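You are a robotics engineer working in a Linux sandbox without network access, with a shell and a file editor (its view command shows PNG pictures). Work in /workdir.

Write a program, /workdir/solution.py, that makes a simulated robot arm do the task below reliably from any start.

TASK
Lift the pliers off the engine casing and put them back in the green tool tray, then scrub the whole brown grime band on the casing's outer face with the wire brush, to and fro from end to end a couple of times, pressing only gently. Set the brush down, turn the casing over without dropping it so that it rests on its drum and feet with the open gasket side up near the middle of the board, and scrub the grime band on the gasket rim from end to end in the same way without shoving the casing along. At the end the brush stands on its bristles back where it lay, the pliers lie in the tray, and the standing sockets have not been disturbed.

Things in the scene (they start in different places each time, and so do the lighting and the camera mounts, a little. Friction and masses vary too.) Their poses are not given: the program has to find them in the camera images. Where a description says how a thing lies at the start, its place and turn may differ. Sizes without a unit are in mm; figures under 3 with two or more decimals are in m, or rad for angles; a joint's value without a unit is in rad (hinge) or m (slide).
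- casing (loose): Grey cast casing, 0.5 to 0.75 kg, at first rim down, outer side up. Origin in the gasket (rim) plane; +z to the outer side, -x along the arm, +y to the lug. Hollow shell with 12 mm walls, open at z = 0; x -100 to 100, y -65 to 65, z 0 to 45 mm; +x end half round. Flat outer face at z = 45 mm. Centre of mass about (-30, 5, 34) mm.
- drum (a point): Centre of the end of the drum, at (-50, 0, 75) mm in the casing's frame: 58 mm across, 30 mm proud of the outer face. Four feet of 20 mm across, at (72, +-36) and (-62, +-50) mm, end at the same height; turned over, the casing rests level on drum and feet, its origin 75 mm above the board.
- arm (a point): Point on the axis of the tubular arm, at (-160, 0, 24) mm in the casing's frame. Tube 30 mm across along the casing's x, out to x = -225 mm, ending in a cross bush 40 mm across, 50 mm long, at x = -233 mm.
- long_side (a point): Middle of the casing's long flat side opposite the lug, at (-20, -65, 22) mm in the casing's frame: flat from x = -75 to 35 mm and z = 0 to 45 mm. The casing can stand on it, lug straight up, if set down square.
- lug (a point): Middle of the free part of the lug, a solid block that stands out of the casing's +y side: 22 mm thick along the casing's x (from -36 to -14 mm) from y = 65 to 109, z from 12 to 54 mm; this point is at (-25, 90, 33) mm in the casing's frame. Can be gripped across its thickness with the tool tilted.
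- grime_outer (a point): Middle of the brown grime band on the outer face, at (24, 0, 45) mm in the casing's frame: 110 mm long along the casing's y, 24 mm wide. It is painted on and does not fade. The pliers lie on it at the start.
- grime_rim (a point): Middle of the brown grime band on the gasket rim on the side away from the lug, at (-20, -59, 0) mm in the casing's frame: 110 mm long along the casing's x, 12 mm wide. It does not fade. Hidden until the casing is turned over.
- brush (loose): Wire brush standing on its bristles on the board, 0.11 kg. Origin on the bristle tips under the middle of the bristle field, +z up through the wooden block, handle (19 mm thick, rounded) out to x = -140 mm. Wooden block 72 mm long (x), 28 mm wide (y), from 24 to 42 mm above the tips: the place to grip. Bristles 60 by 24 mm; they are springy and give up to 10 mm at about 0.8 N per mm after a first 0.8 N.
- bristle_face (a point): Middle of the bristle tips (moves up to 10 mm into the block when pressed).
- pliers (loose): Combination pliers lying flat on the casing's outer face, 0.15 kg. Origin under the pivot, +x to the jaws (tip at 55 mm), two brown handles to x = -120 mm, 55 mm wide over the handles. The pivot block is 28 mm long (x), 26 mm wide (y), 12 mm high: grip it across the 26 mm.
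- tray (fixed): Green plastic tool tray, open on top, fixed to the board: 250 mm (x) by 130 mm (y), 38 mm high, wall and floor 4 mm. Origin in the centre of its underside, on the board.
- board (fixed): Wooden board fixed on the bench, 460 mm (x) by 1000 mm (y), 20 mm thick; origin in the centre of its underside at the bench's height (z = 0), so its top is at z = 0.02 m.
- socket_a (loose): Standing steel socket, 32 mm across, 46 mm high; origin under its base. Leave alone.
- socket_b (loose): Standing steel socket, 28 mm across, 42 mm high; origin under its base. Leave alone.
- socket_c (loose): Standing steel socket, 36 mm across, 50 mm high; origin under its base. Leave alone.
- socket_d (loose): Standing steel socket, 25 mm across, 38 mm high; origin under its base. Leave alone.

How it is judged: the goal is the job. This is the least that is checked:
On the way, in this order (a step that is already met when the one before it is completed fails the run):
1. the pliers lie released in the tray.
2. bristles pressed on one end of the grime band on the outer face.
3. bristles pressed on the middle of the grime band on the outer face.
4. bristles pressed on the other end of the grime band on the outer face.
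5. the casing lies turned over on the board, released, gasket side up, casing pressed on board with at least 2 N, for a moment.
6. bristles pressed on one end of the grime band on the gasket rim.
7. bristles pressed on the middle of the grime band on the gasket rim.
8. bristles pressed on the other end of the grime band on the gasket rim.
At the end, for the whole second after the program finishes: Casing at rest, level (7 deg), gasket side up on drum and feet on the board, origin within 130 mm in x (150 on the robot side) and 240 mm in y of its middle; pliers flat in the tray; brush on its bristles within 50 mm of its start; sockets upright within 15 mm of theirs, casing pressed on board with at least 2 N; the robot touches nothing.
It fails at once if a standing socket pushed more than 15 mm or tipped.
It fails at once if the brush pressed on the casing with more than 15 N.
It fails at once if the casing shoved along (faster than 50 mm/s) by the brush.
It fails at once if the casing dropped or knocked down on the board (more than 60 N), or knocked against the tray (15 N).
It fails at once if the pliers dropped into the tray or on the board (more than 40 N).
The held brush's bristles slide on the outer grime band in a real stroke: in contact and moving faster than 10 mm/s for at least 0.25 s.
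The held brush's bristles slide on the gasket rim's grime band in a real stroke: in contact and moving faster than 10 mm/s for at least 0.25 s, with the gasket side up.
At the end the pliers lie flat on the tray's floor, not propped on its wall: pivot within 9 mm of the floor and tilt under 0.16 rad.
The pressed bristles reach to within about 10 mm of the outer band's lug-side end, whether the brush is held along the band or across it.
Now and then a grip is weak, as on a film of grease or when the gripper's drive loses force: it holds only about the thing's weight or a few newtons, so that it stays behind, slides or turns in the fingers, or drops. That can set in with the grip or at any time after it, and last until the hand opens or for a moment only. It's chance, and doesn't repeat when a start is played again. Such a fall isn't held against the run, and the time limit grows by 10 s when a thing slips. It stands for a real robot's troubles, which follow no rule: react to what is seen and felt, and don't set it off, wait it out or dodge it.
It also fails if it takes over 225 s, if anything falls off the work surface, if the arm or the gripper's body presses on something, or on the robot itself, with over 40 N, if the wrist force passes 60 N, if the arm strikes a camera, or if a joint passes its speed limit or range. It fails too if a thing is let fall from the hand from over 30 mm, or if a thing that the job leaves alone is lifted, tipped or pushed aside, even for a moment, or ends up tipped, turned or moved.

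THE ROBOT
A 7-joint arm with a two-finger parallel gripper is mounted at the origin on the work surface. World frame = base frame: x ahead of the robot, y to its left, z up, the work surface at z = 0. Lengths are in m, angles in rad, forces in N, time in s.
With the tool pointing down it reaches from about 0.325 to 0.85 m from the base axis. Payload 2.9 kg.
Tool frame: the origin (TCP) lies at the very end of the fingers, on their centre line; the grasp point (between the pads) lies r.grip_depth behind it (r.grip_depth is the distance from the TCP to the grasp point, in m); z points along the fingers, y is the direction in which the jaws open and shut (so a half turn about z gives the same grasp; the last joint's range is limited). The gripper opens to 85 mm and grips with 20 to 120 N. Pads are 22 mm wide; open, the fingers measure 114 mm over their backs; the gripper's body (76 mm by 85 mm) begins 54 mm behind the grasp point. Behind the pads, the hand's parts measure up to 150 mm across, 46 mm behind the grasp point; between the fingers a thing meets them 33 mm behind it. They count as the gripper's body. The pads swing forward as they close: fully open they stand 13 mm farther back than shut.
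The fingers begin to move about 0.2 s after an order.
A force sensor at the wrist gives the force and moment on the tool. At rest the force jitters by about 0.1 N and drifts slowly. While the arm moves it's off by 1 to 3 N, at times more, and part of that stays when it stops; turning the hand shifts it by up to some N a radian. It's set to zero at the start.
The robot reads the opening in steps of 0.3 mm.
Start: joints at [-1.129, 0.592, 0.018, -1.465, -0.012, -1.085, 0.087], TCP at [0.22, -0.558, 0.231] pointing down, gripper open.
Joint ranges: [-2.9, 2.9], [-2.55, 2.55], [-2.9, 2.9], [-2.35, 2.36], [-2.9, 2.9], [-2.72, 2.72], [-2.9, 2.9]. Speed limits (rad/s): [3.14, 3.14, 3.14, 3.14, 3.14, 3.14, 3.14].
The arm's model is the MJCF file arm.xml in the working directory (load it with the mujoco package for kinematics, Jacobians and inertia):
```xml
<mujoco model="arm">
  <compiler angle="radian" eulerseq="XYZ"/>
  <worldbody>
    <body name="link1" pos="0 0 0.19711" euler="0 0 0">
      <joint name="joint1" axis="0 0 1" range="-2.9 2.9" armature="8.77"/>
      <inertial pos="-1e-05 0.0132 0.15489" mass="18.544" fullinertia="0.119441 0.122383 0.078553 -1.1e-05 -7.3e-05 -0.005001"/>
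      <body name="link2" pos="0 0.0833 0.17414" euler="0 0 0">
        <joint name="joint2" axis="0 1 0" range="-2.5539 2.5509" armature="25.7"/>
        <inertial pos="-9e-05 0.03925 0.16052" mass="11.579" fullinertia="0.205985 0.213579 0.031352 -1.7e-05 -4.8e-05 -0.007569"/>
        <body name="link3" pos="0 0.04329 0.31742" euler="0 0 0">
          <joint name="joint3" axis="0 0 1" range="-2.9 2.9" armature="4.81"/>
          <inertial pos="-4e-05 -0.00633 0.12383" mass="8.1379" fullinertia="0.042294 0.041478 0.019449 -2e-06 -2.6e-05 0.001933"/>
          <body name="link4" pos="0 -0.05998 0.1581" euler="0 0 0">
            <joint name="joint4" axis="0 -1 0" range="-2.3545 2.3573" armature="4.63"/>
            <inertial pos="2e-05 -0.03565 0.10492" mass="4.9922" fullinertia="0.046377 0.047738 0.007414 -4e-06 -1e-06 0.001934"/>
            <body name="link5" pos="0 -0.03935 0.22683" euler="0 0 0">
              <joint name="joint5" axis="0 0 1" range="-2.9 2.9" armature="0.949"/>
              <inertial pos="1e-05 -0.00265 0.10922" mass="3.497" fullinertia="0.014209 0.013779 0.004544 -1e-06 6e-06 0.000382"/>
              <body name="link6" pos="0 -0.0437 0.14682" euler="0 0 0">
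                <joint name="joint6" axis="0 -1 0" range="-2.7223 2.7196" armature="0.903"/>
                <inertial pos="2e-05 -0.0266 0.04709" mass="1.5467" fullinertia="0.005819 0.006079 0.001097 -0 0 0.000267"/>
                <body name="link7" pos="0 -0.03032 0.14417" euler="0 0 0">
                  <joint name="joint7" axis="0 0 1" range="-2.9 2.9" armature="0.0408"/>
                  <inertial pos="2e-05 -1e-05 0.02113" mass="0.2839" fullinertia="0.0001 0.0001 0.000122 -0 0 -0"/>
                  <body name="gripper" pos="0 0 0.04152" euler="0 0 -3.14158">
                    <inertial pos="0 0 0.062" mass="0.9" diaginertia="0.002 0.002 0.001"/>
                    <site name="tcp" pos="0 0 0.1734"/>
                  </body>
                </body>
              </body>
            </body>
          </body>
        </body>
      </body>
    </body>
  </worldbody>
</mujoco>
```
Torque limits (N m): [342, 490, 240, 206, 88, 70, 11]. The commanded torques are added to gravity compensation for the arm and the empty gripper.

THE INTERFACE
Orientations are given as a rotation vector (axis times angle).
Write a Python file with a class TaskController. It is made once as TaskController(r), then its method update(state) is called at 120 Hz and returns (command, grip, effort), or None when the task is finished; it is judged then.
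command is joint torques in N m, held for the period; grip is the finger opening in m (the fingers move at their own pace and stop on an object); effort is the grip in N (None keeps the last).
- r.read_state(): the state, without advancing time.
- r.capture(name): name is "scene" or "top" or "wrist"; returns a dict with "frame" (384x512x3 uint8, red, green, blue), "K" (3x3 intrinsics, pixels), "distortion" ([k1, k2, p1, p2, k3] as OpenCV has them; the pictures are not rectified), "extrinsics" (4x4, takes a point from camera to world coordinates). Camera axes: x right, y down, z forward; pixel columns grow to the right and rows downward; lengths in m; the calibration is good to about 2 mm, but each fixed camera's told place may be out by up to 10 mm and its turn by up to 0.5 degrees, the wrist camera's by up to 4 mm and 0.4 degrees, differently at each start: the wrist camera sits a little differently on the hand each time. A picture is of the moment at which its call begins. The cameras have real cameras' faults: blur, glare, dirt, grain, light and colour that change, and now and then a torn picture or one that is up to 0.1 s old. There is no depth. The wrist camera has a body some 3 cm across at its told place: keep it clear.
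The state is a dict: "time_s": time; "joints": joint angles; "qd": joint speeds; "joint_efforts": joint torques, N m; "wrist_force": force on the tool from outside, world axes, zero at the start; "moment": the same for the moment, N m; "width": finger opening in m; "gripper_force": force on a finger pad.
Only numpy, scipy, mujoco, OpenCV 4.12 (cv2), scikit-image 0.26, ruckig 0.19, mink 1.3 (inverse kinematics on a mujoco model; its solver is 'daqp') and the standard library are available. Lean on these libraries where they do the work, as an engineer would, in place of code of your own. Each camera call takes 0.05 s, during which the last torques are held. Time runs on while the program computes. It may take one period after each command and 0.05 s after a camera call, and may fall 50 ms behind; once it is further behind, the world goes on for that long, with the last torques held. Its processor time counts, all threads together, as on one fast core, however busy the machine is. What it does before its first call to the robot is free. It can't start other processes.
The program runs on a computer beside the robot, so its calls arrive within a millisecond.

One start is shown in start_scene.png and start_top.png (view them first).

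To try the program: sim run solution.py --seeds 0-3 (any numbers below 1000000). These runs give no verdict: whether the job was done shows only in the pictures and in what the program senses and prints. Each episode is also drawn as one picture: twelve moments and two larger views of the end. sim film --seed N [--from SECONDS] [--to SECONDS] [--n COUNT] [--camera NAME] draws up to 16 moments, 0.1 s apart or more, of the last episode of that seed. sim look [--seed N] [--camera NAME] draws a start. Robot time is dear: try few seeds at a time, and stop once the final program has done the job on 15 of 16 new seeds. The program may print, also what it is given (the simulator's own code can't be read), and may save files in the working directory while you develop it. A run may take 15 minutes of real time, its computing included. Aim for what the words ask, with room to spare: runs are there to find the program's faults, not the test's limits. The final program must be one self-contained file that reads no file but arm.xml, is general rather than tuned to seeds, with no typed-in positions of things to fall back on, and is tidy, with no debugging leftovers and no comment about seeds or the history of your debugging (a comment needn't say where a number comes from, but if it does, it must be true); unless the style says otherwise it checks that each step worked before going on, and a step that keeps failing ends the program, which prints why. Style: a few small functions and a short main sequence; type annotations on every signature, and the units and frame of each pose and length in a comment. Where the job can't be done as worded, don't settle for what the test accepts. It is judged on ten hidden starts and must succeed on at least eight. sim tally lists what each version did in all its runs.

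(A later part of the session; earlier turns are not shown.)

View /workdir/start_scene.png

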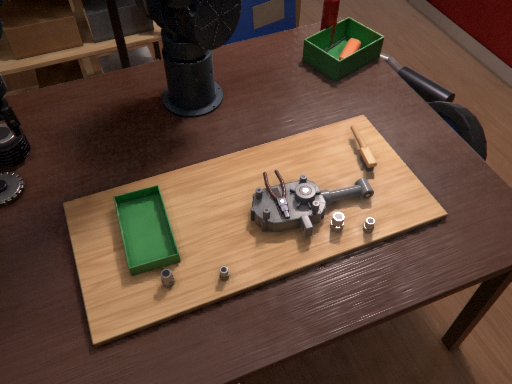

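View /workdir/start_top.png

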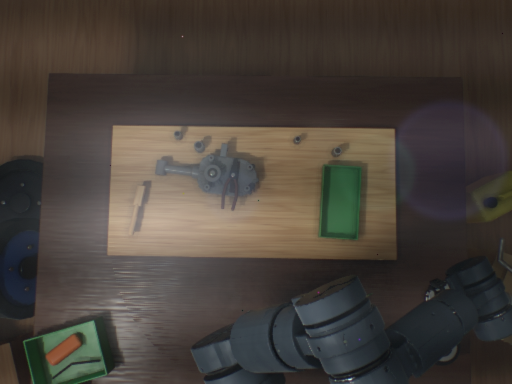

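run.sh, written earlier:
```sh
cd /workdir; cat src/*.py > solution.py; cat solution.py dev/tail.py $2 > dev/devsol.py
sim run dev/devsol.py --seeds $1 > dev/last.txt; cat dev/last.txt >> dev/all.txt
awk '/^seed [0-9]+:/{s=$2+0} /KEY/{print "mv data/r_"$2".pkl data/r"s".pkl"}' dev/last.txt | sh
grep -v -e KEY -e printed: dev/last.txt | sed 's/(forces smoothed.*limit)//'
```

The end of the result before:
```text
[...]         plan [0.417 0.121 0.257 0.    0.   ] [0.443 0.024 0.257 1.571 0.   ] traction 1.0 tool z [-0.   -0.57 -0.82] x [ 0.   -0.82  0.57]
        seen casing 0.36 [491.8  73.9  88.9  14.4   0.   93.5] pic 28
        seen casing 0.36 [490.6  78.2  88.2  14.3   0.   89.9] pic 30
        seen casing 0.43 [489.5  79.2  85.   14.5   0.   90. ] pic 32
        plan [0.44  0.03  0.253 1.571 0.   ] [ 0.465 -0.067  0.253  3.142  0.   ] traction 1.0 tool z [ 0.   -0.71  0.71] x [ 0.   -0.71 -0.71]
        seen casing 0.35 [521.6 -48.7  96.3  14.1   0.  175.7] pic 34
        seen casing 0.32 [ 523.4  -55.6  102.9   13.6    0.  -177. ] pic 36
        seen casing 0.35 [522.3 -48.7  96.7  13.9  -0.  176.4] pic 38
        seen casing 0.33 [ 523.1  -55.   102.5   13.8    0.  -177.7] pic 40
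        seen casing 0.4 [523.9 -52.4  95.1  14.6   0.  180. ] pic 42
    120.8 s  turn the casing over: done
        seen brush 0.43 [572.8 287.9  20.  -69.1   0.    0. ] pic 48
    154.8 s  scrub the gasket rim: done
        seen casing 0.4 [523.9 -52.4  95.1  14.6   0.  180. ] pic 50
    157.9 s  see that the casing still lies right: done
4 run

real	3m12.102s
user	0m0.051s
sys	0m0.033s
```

```bash
cd /workdir; mkdir -p data/c; cp data/r{1,6,8,11}.pkl data/c; python dev/pl.py 11 86 118; cat > dev/sh2.py <<'E'
from vz import *
ims=[]
for a in sys.argv[1:]:
    s,ks=a.split(':');log,V,found,cell=run(s)
    for k in map(int,ks.split(',')):
        it=[(SH[f[0]],f[1]) for f in found if f[3]==k][-1:]
        for v in V[k-2:k]:
            if v.camera=='wrist': ims.append(draw(v,it,1))
            else:
                p=v.project(it[0][1][:3,3]) if it else (256,190);ims.append(cv2.getRectSubPix(draw(v,it,3 if it else 1),(512,300),tuple(np.array(p)*(3. if it else 1.))))
grid(ims,4,'pics/m.png')
E
python dev/sh2.py 11:28,30,34,36 8:32,36,16,44
```

View /workdir/pics/pl0.png

View /workdir/pics/m.png

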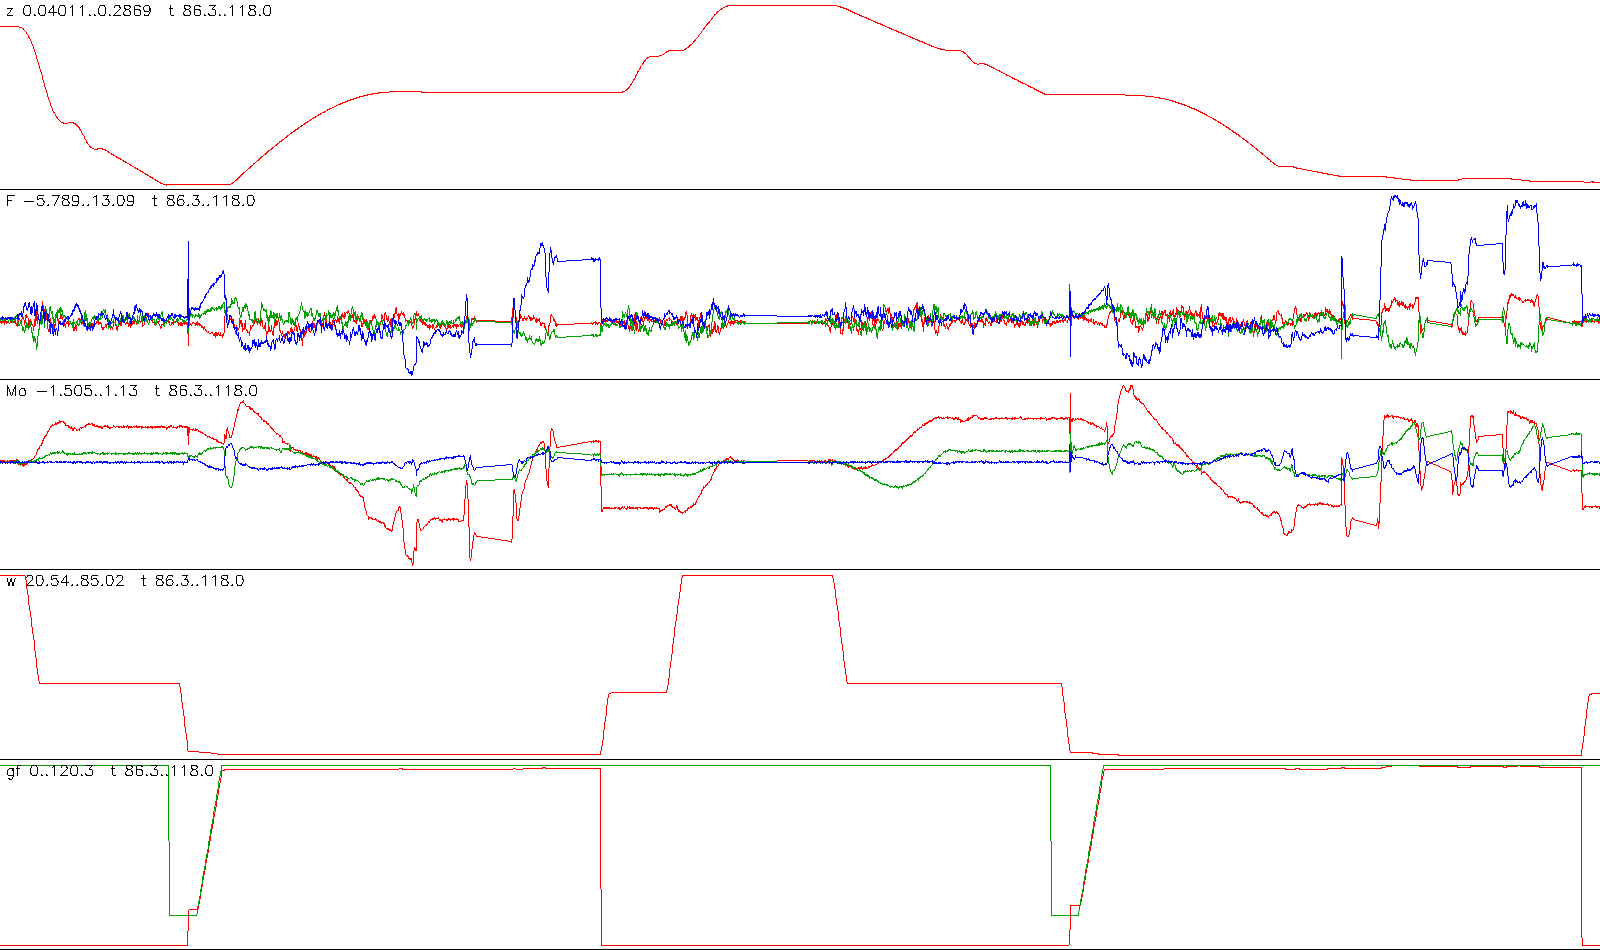

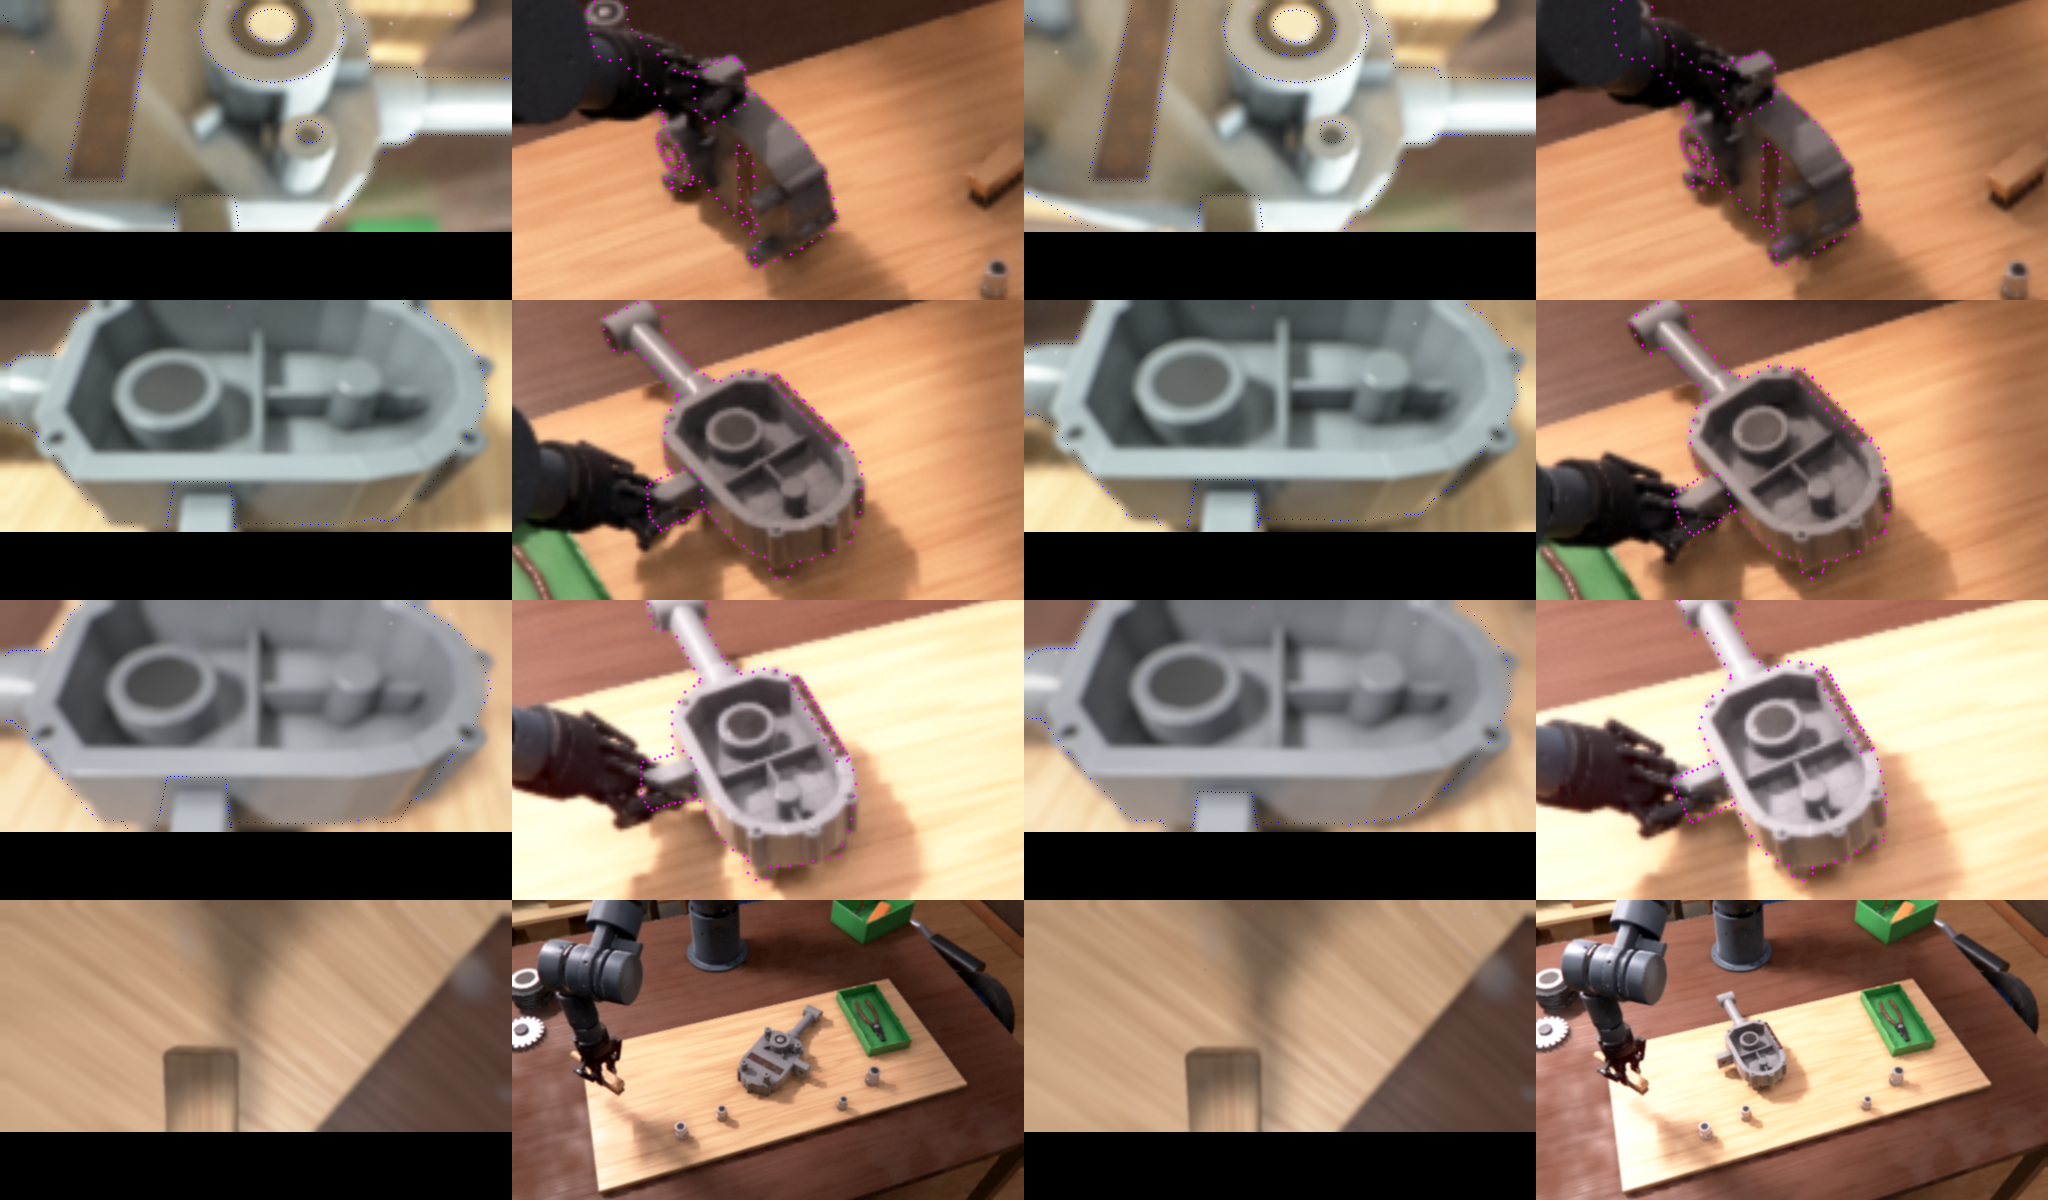

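```bash
cd /workdir; cat >> dev/ed.py <<'E'
def cut(f,a,b=None):
    s=open(f).read();i=s.index(a);return s[i:s.index(b,i) if b else None]
E
PYTHONPATH=dev python - <<'E'
from ed import *
f='src/10_shapes.py'
ed(f,cut(f,'ROUND_END =','BOARD ='),'''OUTSIDE, INSIDE = ([*((35 + r * np.cos(a), r * np.sin(a)) for a in np.linspace(0, np.pi / 2, 5)),
                    (-48 - 0.415 * r, r), (-35 - r, 13 + 0.415 * r)] for r in (65, 53))  # half of the casing's wall
''','[*ROUND_END, (-75, 65), (-100, 40)]','OUTSIDE','(65, 109), (12, 54))])','(65, 109), (12, 54)), prism(INSIDE, (-0.1, 0.1)),\n           prism(OUTSIDE, (-0.1, 0.1)), prism(OUTSIDE, (44.9, 45.1))])','dark=[prism([(-14','plain=[prism([(-14')
f='src/60_casing.py'
ed(f,cut(f,'def held_stance','def roll_casing'),'''def held_stance(expected: Frame, views: list[View]) -> Array:
    """The stance in which the held casing is seen to touch the board; it may have turned in the fingers."""
    def on_its_edge(guess: Frame, slack: float) -> Sighting:
        guess = casing_frame(stance_of(guess))
        edge = CASING.corners[apply(guess, CASING.corners)[:, 2].argmin()]
        return fit(CASING, guess, views, slack, ROLLING, rounds=2, about=np.r_[LUG[0], edge[1:]])

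    guesses = [expected @ frame(LUG, roll=slip) @ frame(-LUG) for slip in np.linspace(-0.6, 0.6, 11)]
    guesses.sort(key=lambda guess: abs(apply(guess, CASING.corners)[:, 2].min() - BOARD_Z))
    rough = best(on_its_edge(guess, 0.008) for guess in [expected, *guesses[:6]])
    return stance_of(trusted(CASING, on_its_edge(rough.where, 0.004)))


''','''        stance = yield from held_stance(cell, hold)
        if abs(stance[3] - roll) < 0.05:
''','''        # Lying flat, the lug's height tells more than the pictures; standing, it tells nothing.
        flat = roll != QUARTER and abs(arm.pose[2] - (CASING.resting(roll) @ hold)[2, 3]) < 0.003
        if not flat:
            stance = held_stance(in_hand(arm, hold), [(yield from snap(cell)), (yield from snap(cell, "scene"))])
        if flat or -0.05 < stance[3] - roll < 0.08:
''')
ed('src/20_vision.py','[0.2, 1, 1, 1, 0, 0.1]','[0.2, 1, 0.02, 1, 0, 0.1]')
f='src/50_jobs.py'
ed(f,cut(f,'def droop','    resting ='),'''def droop(expected: Frame, views: list[View]) -> float:
    """How far (rad) the handles of the held pliers are seen to have swung down in the fingers."""
    pads = np.array([0, 0, 0.006])
    fits = [fit(PLIERS, expected @ frame(pads, pitch=-angle) @ frame(-pads), views, 0.008, PITCHING, rounds=2, about=pads)
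            for angle in np.arange(0, 1.6, 0.2)]
    return float(np.arcsin(best(fits).where[2, 0])) if best(fits).evidence > 1.3 * fits[0].evidence else 0.0


def set_down(arm: Arm, hold: Frame, goal: Pose, speed: float, angle: float = 0.0) -> Steps:
    """From above goal, lower the held tool until it rests. Drooping by `angle` (rad), it is pivoted on its end."""
''','0.02 * UP), 0.15, jolt(arm, 4.0)','0.012 * UP), speed, jolt(arm, 3.5)','''        yield from set_down(cell, PLIERS, hold, goal)''','''        views = [(yield from snap(cell)), (yield from snap(cell, "scene"))]
        yield from set_down(arm, hold, goal, 0.1, droop(in_hand(arm, hold), views))''','set_down(cell, BRUSH, hold, home)','set_down(arm, hold, home, 0.045)')
ed('dev/tail.py','d = yield from _droop','d = _droop')
E
cat > dev/m5.py <<'E'
from vz import *
import vz
kin=Kinematics()
for f in sorted(glob.glob('data/[bc]/r*.pkl')):
    log,pics,found,c=pickle.load(open(f,'rb'));cell=Cell.__new__(Cell);vars(cell).update(c);print(f,end=' ')
    for k,(n,cs,o,t) in enumerate(pics):
        l=min(log,key=lambda l:abs(l['time_s']-t))
        if not(n=='wrist' and l['held']): continue
        V=[View(n,cs,cell.mounts,o) for n,cs,o,t in pics[k:k+2]];T=kin.forward(l['joints'])
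        if l['held']<.023:
            nx=[x[1] for x in found if x[0]=='casing' and x[3]>k and abs(x[1][2,1]*x[1][2,2])<1e-7]
            if not nx: continue
            t=time.time();s=held_stance(nx[0]@frame(LUG,roll=.05)@frame(-LUG),V);print(round(np.degrees(s[3]),1),end=' ')
        elif l['held']<.0265:
            ex=[x[1] for x in found if x[0]=='pliers' and x[3]>k][0].copy();ex[:3,3]=T[:3,3]-[0,0,.001];pads=np.array([0,0,.006])
            print([int(fit(PLIERS, ex @ frame(pads, pitch=-a) @ frame(-pads), V, 0.008, PITCHING, rounds=2, about=pads).evidence) for a in np.arange(0,1.6,.2)],end=' ')
    print(round(time.time()-t,2))
E
python dev/m5.py
```

```text
data/b/r0.pkl 87.0 176.3 1799219555.47
data/b/r10.pkl 87.0 176.3 1799219551.49
data/b/r2.pkl 87.5 176.7 1799219581.91
data/b/r3.pkl 86.2 176.4 1799219586.48
data/b/r4.pkl 88.0 176.8 1799219556.96
data/b/r5.pkl 86.3 176.4 1799219585.77
data/b/r6.pkl 1799219629.53
data/b/r7.pkl -2.5 92.3 177.2 1799219544.5
data/b/r8.pkl 1799219623.1
data/b/r9.pkl -2.8 88.2 175.8 1799219548.83
data/c/r1.pkl [25, 31, 29, 20, 13, 7, 1, 0] -2.4 92.8 89.1 180.5 180.8 184.0 179.1 1799219518.91
data/c/r11.pkl [29, 33, 30, 27, 18, 14, 5, -1] -0.4 93.2 88.8 179.9 187.9 180.1 187.9 1799219525.69
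data/c/r6.pkl [71, 72, 65, 61, 16, 23, 17, 3] -0.3 90.8 179.6 178.6 1799219532.48
data/c/r8.pkl [32, 34, 22, 17, 14, 13, 3, 1] 2.1 92.0 180.6 182.3 185.0 178.8 1799219522.76
```

```bash
cd /workdir; PYTHONPATH=dev python - <<'E'
from ed import *
ed('src/50_jobs.py','    grip = handiest(from_above(cell.pliers, PLIERS_GRIP), arm.pose)\n','    grips = from_above(cell.pliers, PLIERS_GRIP)\n    grip = handiest(grips, tool_pose(grips[1]))  # if possible, with the handles under the wrist camera\n','angle > 0.1','angle > 0.2')
E
cat > dev/inj_base.py <<'E'

_T2 = TaskController
_insist = insist
def insist(cell, name, step):
    ok = yield from _insist(cell, name, step)
    return ok and LAST not in name
class TaskController(_T2):
    n, t0, was, act, w = 0, 0, False, None, None
    def update(self, st):
        out = super().update(st); a = self.cell.arm
        if out is None or not _pics: return out
        if not hasattr(self, 'rng'): self.rng = np.random.default_rng(int(_pics[0][1][0]['extrinsics'][0, 3] * 1e6) + SALT); self.todo = dict(INJ)
        if a.held and not self.was:
            kind = 'casing' if a.held < .0235 else 'pliers' if self.cell.brush is not None else 'rim' if self.cell.casing[2, 2] < 0 else 'brush'
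            self.act = None
            if self.todo.get(kind):
                (mode, lo, hi), *self.todo[kind] = self.todo[kind]
                self.act = mode; self.t0 = st['time_s'] + self.rng.uniform(lo, hi); self.w = None; print('    INJECT', kind, mode, round(self.t0, 1))
        self.was = bool(a.held); t = st['time_s'] - self.t0
        if self.act == 'drop' and 0 < t < .3: return out[0], (a.held or .028) + .003, out[2]
        if self.act == 'weak' and t > 0 and a.held:
            if self.w is None: self.w = st['width']
            if st['gripper_force'] > 2.0: self.w += (1e-5 if st['gripper_force'] > 22 else 1.5e-6 if st['gripper_force'] > 5 else 5e-7)
            return out[0], self.w if st['gripper_force'] > 0.05 else 0.0, out[2]
        return out
E
(echo "LAST='outer';SALT=0;INJ={'pliers':[('drop',.3,3.0)],'brush':[('drop',.3,3.5)]}"; cat dev/inj_base.py) > dev/inj.py
time sh dev/run.sh 12-17 dev/inj.py | grep -v -e 'pic [57]$'
```

```text
seed 12: ran (89.13 s, 6.66 s of it while the program computed)
  peaks : {'wrist_N': 3.92, 'joint_speed': 0.63}
        seen brush 0.41 [583.5 392.5  20.    1.9   0.    0. ] pic 11
     17.4 s  find the things: done
        INJECT pliers drop 25.7
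        WEAK 25.95 0.0257
     26.8 s  put the pliers in the tray: it slipped out of the fingers
        weak over 26.81 0.0
        seen pliers 0.36 [ 568.3 -390.1   35.4 -114.2   21.3    7.2] pic 16
        seen pliers 0.36 [ 564.8 -388.5   36.5 -115.2   18.3  -10.7] pic 19
        seen pliers 0.35 [ 492.2 -388.6   24.   176.2    0.     0. ] pic 22
     50.5 s  put the pliers in the tray: done
        seen brush 0.42 [584.5 392.6  20.    2.    0.    0. ] pic 26
     86.5 s  scrub the outer face: done
seed 13: ran (85.67 s, 6.38 s of it while the program computed)
  peaks : {'wrist_N': 3.3, 'joint_speed': 0.64}
        seen brush 0.38 [550.7 350.3  20.   21.4   0.    0. ] pic 11
     17.2 s  find the things: done
        INJECT pliers drop 25.4
        WEAK 24.23 0.0257
        weak over 24.3 0.0244
        DROOP 0.41
        WEAK 25.68 0.026
     26.1 s  put the pliers in the tray: it slipped out of the fingers
        weak over 26.05 0.0016
        seen pliers 0.42 [ 532.8 -341.3   35.3 -172.1   16.6    6.4] pic 16
        seen pliers 0.39 [ 534.  -341.5   36.3 -173.6   17.     1.9] pic 19
        seen pliers 0.35 [ 447.2 -340.4   24.   177.6    0.     0. ] pic 22
     46.9 s  put the pliers in the tray: done
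        seen brush 0.38 [551.4 351.3  20.   21.5   0.    0. ] pic 26
     83.0 s  scrub the outer face: done
seed 14: ran (80.84 s, 5.24 s of it while the program computed)
  peaks : {'wrist_N': 4.58, 'joint_speed': 0.64}
        seen brush 0.44 [ 399.7  442.7   20.  -115.6    0.     0. ] pic 11
     17.0 s  find the things: done
        INJECT pliers drop 22.7
        WEAK 22.93 0.0257
     23.4 s  put the pliers in the tray: it slipped out of the fingers
        weak over 23.36 0.0101
        seen pliers 0.41 [696.3  59.8  65.  101.1   0.    0. ] pic 14
        seen pliers 0.32 [ 591.7 -327.8   24.   178.8    0.     0. ] pic 17
     41.7 s  put the pliers in the tray: done
        seen brush 0.41 [ 399.3  442.8   20.  -115.9    0.     0. ] pic 21
     78.3 s  scrub the outer face: done
seed 15: ran (87.67 s, 6.33 s of it while the program computed)
  peaks : {'wrist_N': 4.61, 'joint_speed': 0.64}
        seen brush 0.39 [449.6 387.3  20.  -29.5   0.    0. ] pic 11
     16.7 s  find the things: done
        INJECT pliers drop 24.6
        WEAK 22.45 0.0255
        weak over 22.5 0.0247
        WEAK 24.82 0.0263
     25.4 s  put the pliers in the tray: it slipped out of the fingers
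        weak over 25.38 0.0
        seen pliers 0.53 [ 533.2 -271.4   24.   -88.6    0.     0. ] pic 14
        seen pliers 0.46 [ 532.5 -269.5   20.   -88.7    0.     0. ] pic 17
        seen pliers 0.35 [ 530.  -406.2   24.  -169.9   -0.     0. ] pic 20
     48.8 s  put the pliers in the tray: done
        seen brush 0.37 [447.4 388.5  20.  -30.2   0.    0. ] pic 24
     85.1 s  scrub the outer face: done
seed 16: ran (88.79 s, 7.14 s of it while the program computed)
  peaks : {'wrist_N': 8.69, 'joint_speed': 0.63}
        seen brush 0.42 [534.8 302.9  20.  -60.3   0.    0. ] pic 11
     16.5 s  find the things: done
        INJECT pliers drop 21.8
        WEAK 21.99 0.0257
     22.5 s  put the pliers in the tray: it slipped out of the fingers
        weak over 22.46 0.0039
        seen pliers 0.32 [ 534.3  118.1   65.9 -157.2    6.4  -13.5] pic 14
        seen pliers 0.27 [ 536.4  116.9   65.  -155.6    0.     0. ] pic 17
     33.3 s  put the pliers in the tray: the fingers closed to 22 mm, not 26 mm
        seen pliers 0.28 [ 534.3  120.5   65.  -154.3    0.     0. ] pic 20
        seen pliers 0.32 [ 541.5 -339.3   24.  -166.4    0.     0. ] pic 23
     51.3 s  put the pliers in the tray: done
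        seen brush 0.4 [535.3 302.   20.  -60.5   0.    0. ] pic 27
     86.1 s  scrub the outer face: done
seed 17: ran (90.7 s, 6.91 s of it while the program computed)
  peaks : {'wrist_N': 5.59, 'joint_speed': 0.63}
        seen brush 0.36 [572.  350.8  20.    2.6   0.    0. ] pic 11
        seen brush 0.39 [571.6 350.7  20.    3.    0.    0. ] pic 15
     21.4 s  find the things: done
        INJECT pliers drop 28.6
        WEAK 28.91 0.0286
     29.3 s  put the pliers in the tray: it slipped out of the fingers
        weak over 29.27 0.0065
        seen pliers 0.42 [ 608.1 -346.3   44.3 -158.    23.2   -3.3] pic 20
        seen pliers 0.31 [ 608.5 -346.4   41.6 -157.6   23.7   -7.1] pic 23
        seen pliers 0.29 [ 492.9 -354.4   24.   169.    -0.     0. ] pic 26
     52.3 s  put the pliers in the tray: done
        seen brush 0.38 [572.5 352.   20.    3.8   0.    0. ] pic 30
     88.1 s  scrub the outer face: done
seed 12 drawn, picture: /workdir/pics/film_53_12.png
seed 13 drawn, picture: /workdir/pics/film_53_13.png
seed 14 drawn, picture: /workdir/pics/film_53_14.png
seed 15 drawn, picture: /workdir/pics/film_53_15.png
seed 16 drawn, picture: /workdir/pics/film_53_16.png
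seed 17 drawn, picture: /workdir/pics/film_53_17.png
6 run

real	3m21.306s
user	0m0.039s
sys	0m0.022s
```

```bash
cd /workdir; sed -i "s/'pliers' if self.cell.brush is not None/'pliers' if a.held < .0266/" dev/inj_base.py
(echo "STROKES=1;LAST='outer';SALT=0;INJ={'brush':[('drop',.5,3.2)]}"; cat dev/inj_base.py) > dev/inj.py
time sh dev/run.sh 18-23 dev/inj.py | grep -v -e 'pic [57]$' -e pliers
```

```text
seed 18: ran (86.78 s, 15.35 s of it while the program computed)
  peaks : {'wrist_N': 6.71, 'joint_speed': 0.64}
        seen brush 0.28 [498.3 274.3  20.  -44.6   0.    0. ] pic 11
     16.7 s  find the things: done
        INJECT brush drop 36.5
        WEAK 36.67 0.0278
     37.3 s  scrub the outer face: it slipped out of the fingers
        weak over 37.34 0.0
        seen casing 0.43 [591.6  72.2  20.1 -31.7   0.    0. ] pic 16
        seen brush 0.27 [512.2 283.5  20.  -36.8   0.    0. ] pic 20
        seen brush 0.28 [511.8 284.   20.  -36.3   0.    0. ] pic 24
        seen brush 0.28 [498.  274.9  20.  -45.5   0.    0. ] pic 28
     84.2 s  scrub the outer face: done
seed 19: ran (92.87 s, 12.29 s of it while the program computed)
  peaks : {'wrist_N': 7.84, 'joint_speed': 0.63}
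        seen brush 0.45 [525.7 399.8  20.    1.2   0.    0. ] pic 11
     17.4 s  find the things: done
        INJECT brush drop 40.3
        WEAK 40.49 0.0276
        weak over 40.83 0.0263
        seen brush 0.44 [488.2 399.   20.    1.7   0.    0. ] pic 18
     51.9 s  scrub the outer face: the brush is not back in its place
        seen casing 0.49 [ 498.2  200.1   20.1 -136.     0.     0. ] pic 20
        seen casing 0.49 [ 498.5  200.6   20.1 -136.     0.     0. ] pic 22
        seen brush 0.43 [487.3 399.   20.    1.9   0.    0. ] pic 26
        seen brush 0.45 [529.6 400.7  20.    1.2   0.    0. ] pic 30
     90.2 s  scrub the outer face: done
seed 20: ran (89.48 s, 27.18 s of it while the program computed)
  peaks : {'wrist_N': 6.23, 'joint_speed': 0.64}
        seen brush 0.36 [ 441.1 -453.5   20.   -90.6    0.     0. ] pic 11
     17.1 s  find the things: done
        INJECT brush drop 39.3
        WEAK 39.48 0.0294
     40.1 s  scrub the outer face: it slipped out of the fingers
        weak over 40.08 0.0
        seen casing 0.5 [620.1 -14.3  20.1  16.5   0.    0. ] pic 16
        seen brush 0.27 [ 453.5 -314.7   20.   103.4    0.     0. ] pic 20
        seen brush 0.33 [ 491.7 -414.5   34.   -81.7    0.    90. ] pic 24
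     57.1 s  scrub the outer face: the brush has fallen over
        seen casing 0.5 [620.1 -14.3  20.1  16.4   0.    0. ] pic 26
        seen brush 0.34 [ 491.9 -415.9   34.   -82.4    0.    90. ] pic 30
     69.5 s  scrub the outer face: the brush has fallen over
        seen casing 0.5 [620.1 -14.4  20.1  16.4   0.    0. ] pic 32
        seen brush 0.34 [ 492.1 -415.5   34.   -82.3    0.    90. ] pic 36
     82.4 s  scrub the outer face: the brush has fallen over
    giving up: could not scrub the outer face in 4 tries
seed 21: ran (86.48 s, 15.88 s of it while the program computed)
  peaks : {'wrist_N': 4.95, 'joint_speed': 0.64}
        seen brush 0.35 [ 507.7 -370.6   20.   -73.9    0.     0. ] pic 11
     17.1 s  find the things: done
        INJECT brush drop 36.7
        WEAK 36.94 0.0278
     37.5 s  scrub the outer face: it slipped out of the fingers
        weak over 37.54 0.0
        seen casing 0.44 [467.4 -53.2  20.1 128.    0.    0. ] pic 16
        seen brush 0.36 [ 506.1 -362.2   20.   -62.5    0.     0. ] pic 20
        seen brush 0.33 [ 504.4 -360.9   20.   -63.5    0.     0. ] pic 24
        seen brush 0.33 [ 507.5 -371.2   20.   -73.2    0.     0. ] pic 28
     83.9 s  scrub the outer face: done
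seed 22: ran (77.48 s, 21.55 s of it while the program computed)
  peaks : {'wrist_N': 6.1, 'joint_speed': 0.63}
        seen brush 0.26 [542.8 435.5  20.  102.3   0.    0. ] pic 11
     16.4 s  find the things: done
     35.0 s  scrub the outer face: the fingers met something on their way in
        seen casing 0.42 [633.3 -51.1  20.1  65.4   0.    0. ] pic 16
        seen brush 0.41 [543.3 428.1  62.5 101.7   0.  180. ] pic 20
     43.5 s  scrub the outer face: the brush has fallen over
        seen casing 0.42 [633.3 -51.1  20.1  65.4   0.    0. ] pic 22
        seen brush 0.41 [543.3 427.5  62.5 101.7   0.  180. ] pic 26
     56.9 s  scrub the outer face: the brush has fallen over
        seen casing 0.42 [633.3 -51.2  20.1  65.4   0.    0. ] pic 28
        seen brush 0.41 [543.4 427.2  62.5 101.8   0.  180. ] pic 32
     70.7 s  scrub the outer face: the brush has fallen over
    giving up: could not scrub the outer face in 4 tries
seed 23: ran (89.35 s, 27.32 s of it while the program computed)
  peaks : {'wrist_N': 5.14, 'joint_speed': 0.63}
        seen brush 0.4 [ 486.1  373.5   20.  -126.5    0.     0. ] pic 11
     17.2 s  find the things: done
        INJECT brush drop 38.7
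        WEAK 38.92 0.0276
     39.5 s  scrub the outer face: it slipped out of the fingers
        weak over 39.52 0.0
        seen casing 0.47 [585.6  -4.5  20.1 -32.5   0.    0. ] pic 16
        seen brush 0.49 [498.2 137.9  34.  155.1   0.   90. ] pic 20
        seen brush 0.45 [500.5 138.   34.  155.    0.   90. ] pic 24
     56.6 s  scrub the outer face: the brush has fallen over
        seen casing 0.47 [585.6  -4.5  20.1 -32.5   0.    0. ] pic 26
        seen brush 0.45 [500.4 138.   34.  154.9   0.   90. ] pic 30
     69.4 s  scrub the outer face: the brush has fallen over
        seen casing 0.47 [585.6  -4.5  20.1 -32.5   0.    0. ] pic 32
        seen brush 0.45 [500.4 138.   34.  154.9   0.   90. ] pic 36
     82.0 s  scrub the outer face: the brush has fallen over
    giving up: could not scrub the outer face in 4 tries
seed 18 drawn, picture: /workdir/pics/film_59_18.png
seed 19 drawn, picture: /workdir/pics/film_59_19.png
seed 20 drawn, picture: /workdir/pics/film_59_20.png
seed 21 drawn, picture: /workdir/pics/film_59_21.png
seed 22 drawn, picture: /workdir/pics/film_59_22.png
seed 23 drawn, picture: /workdir/pics/film_59_23.png
6 run

real	3m34.693s
user	0m0.048s
sys	0m0.027s
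```

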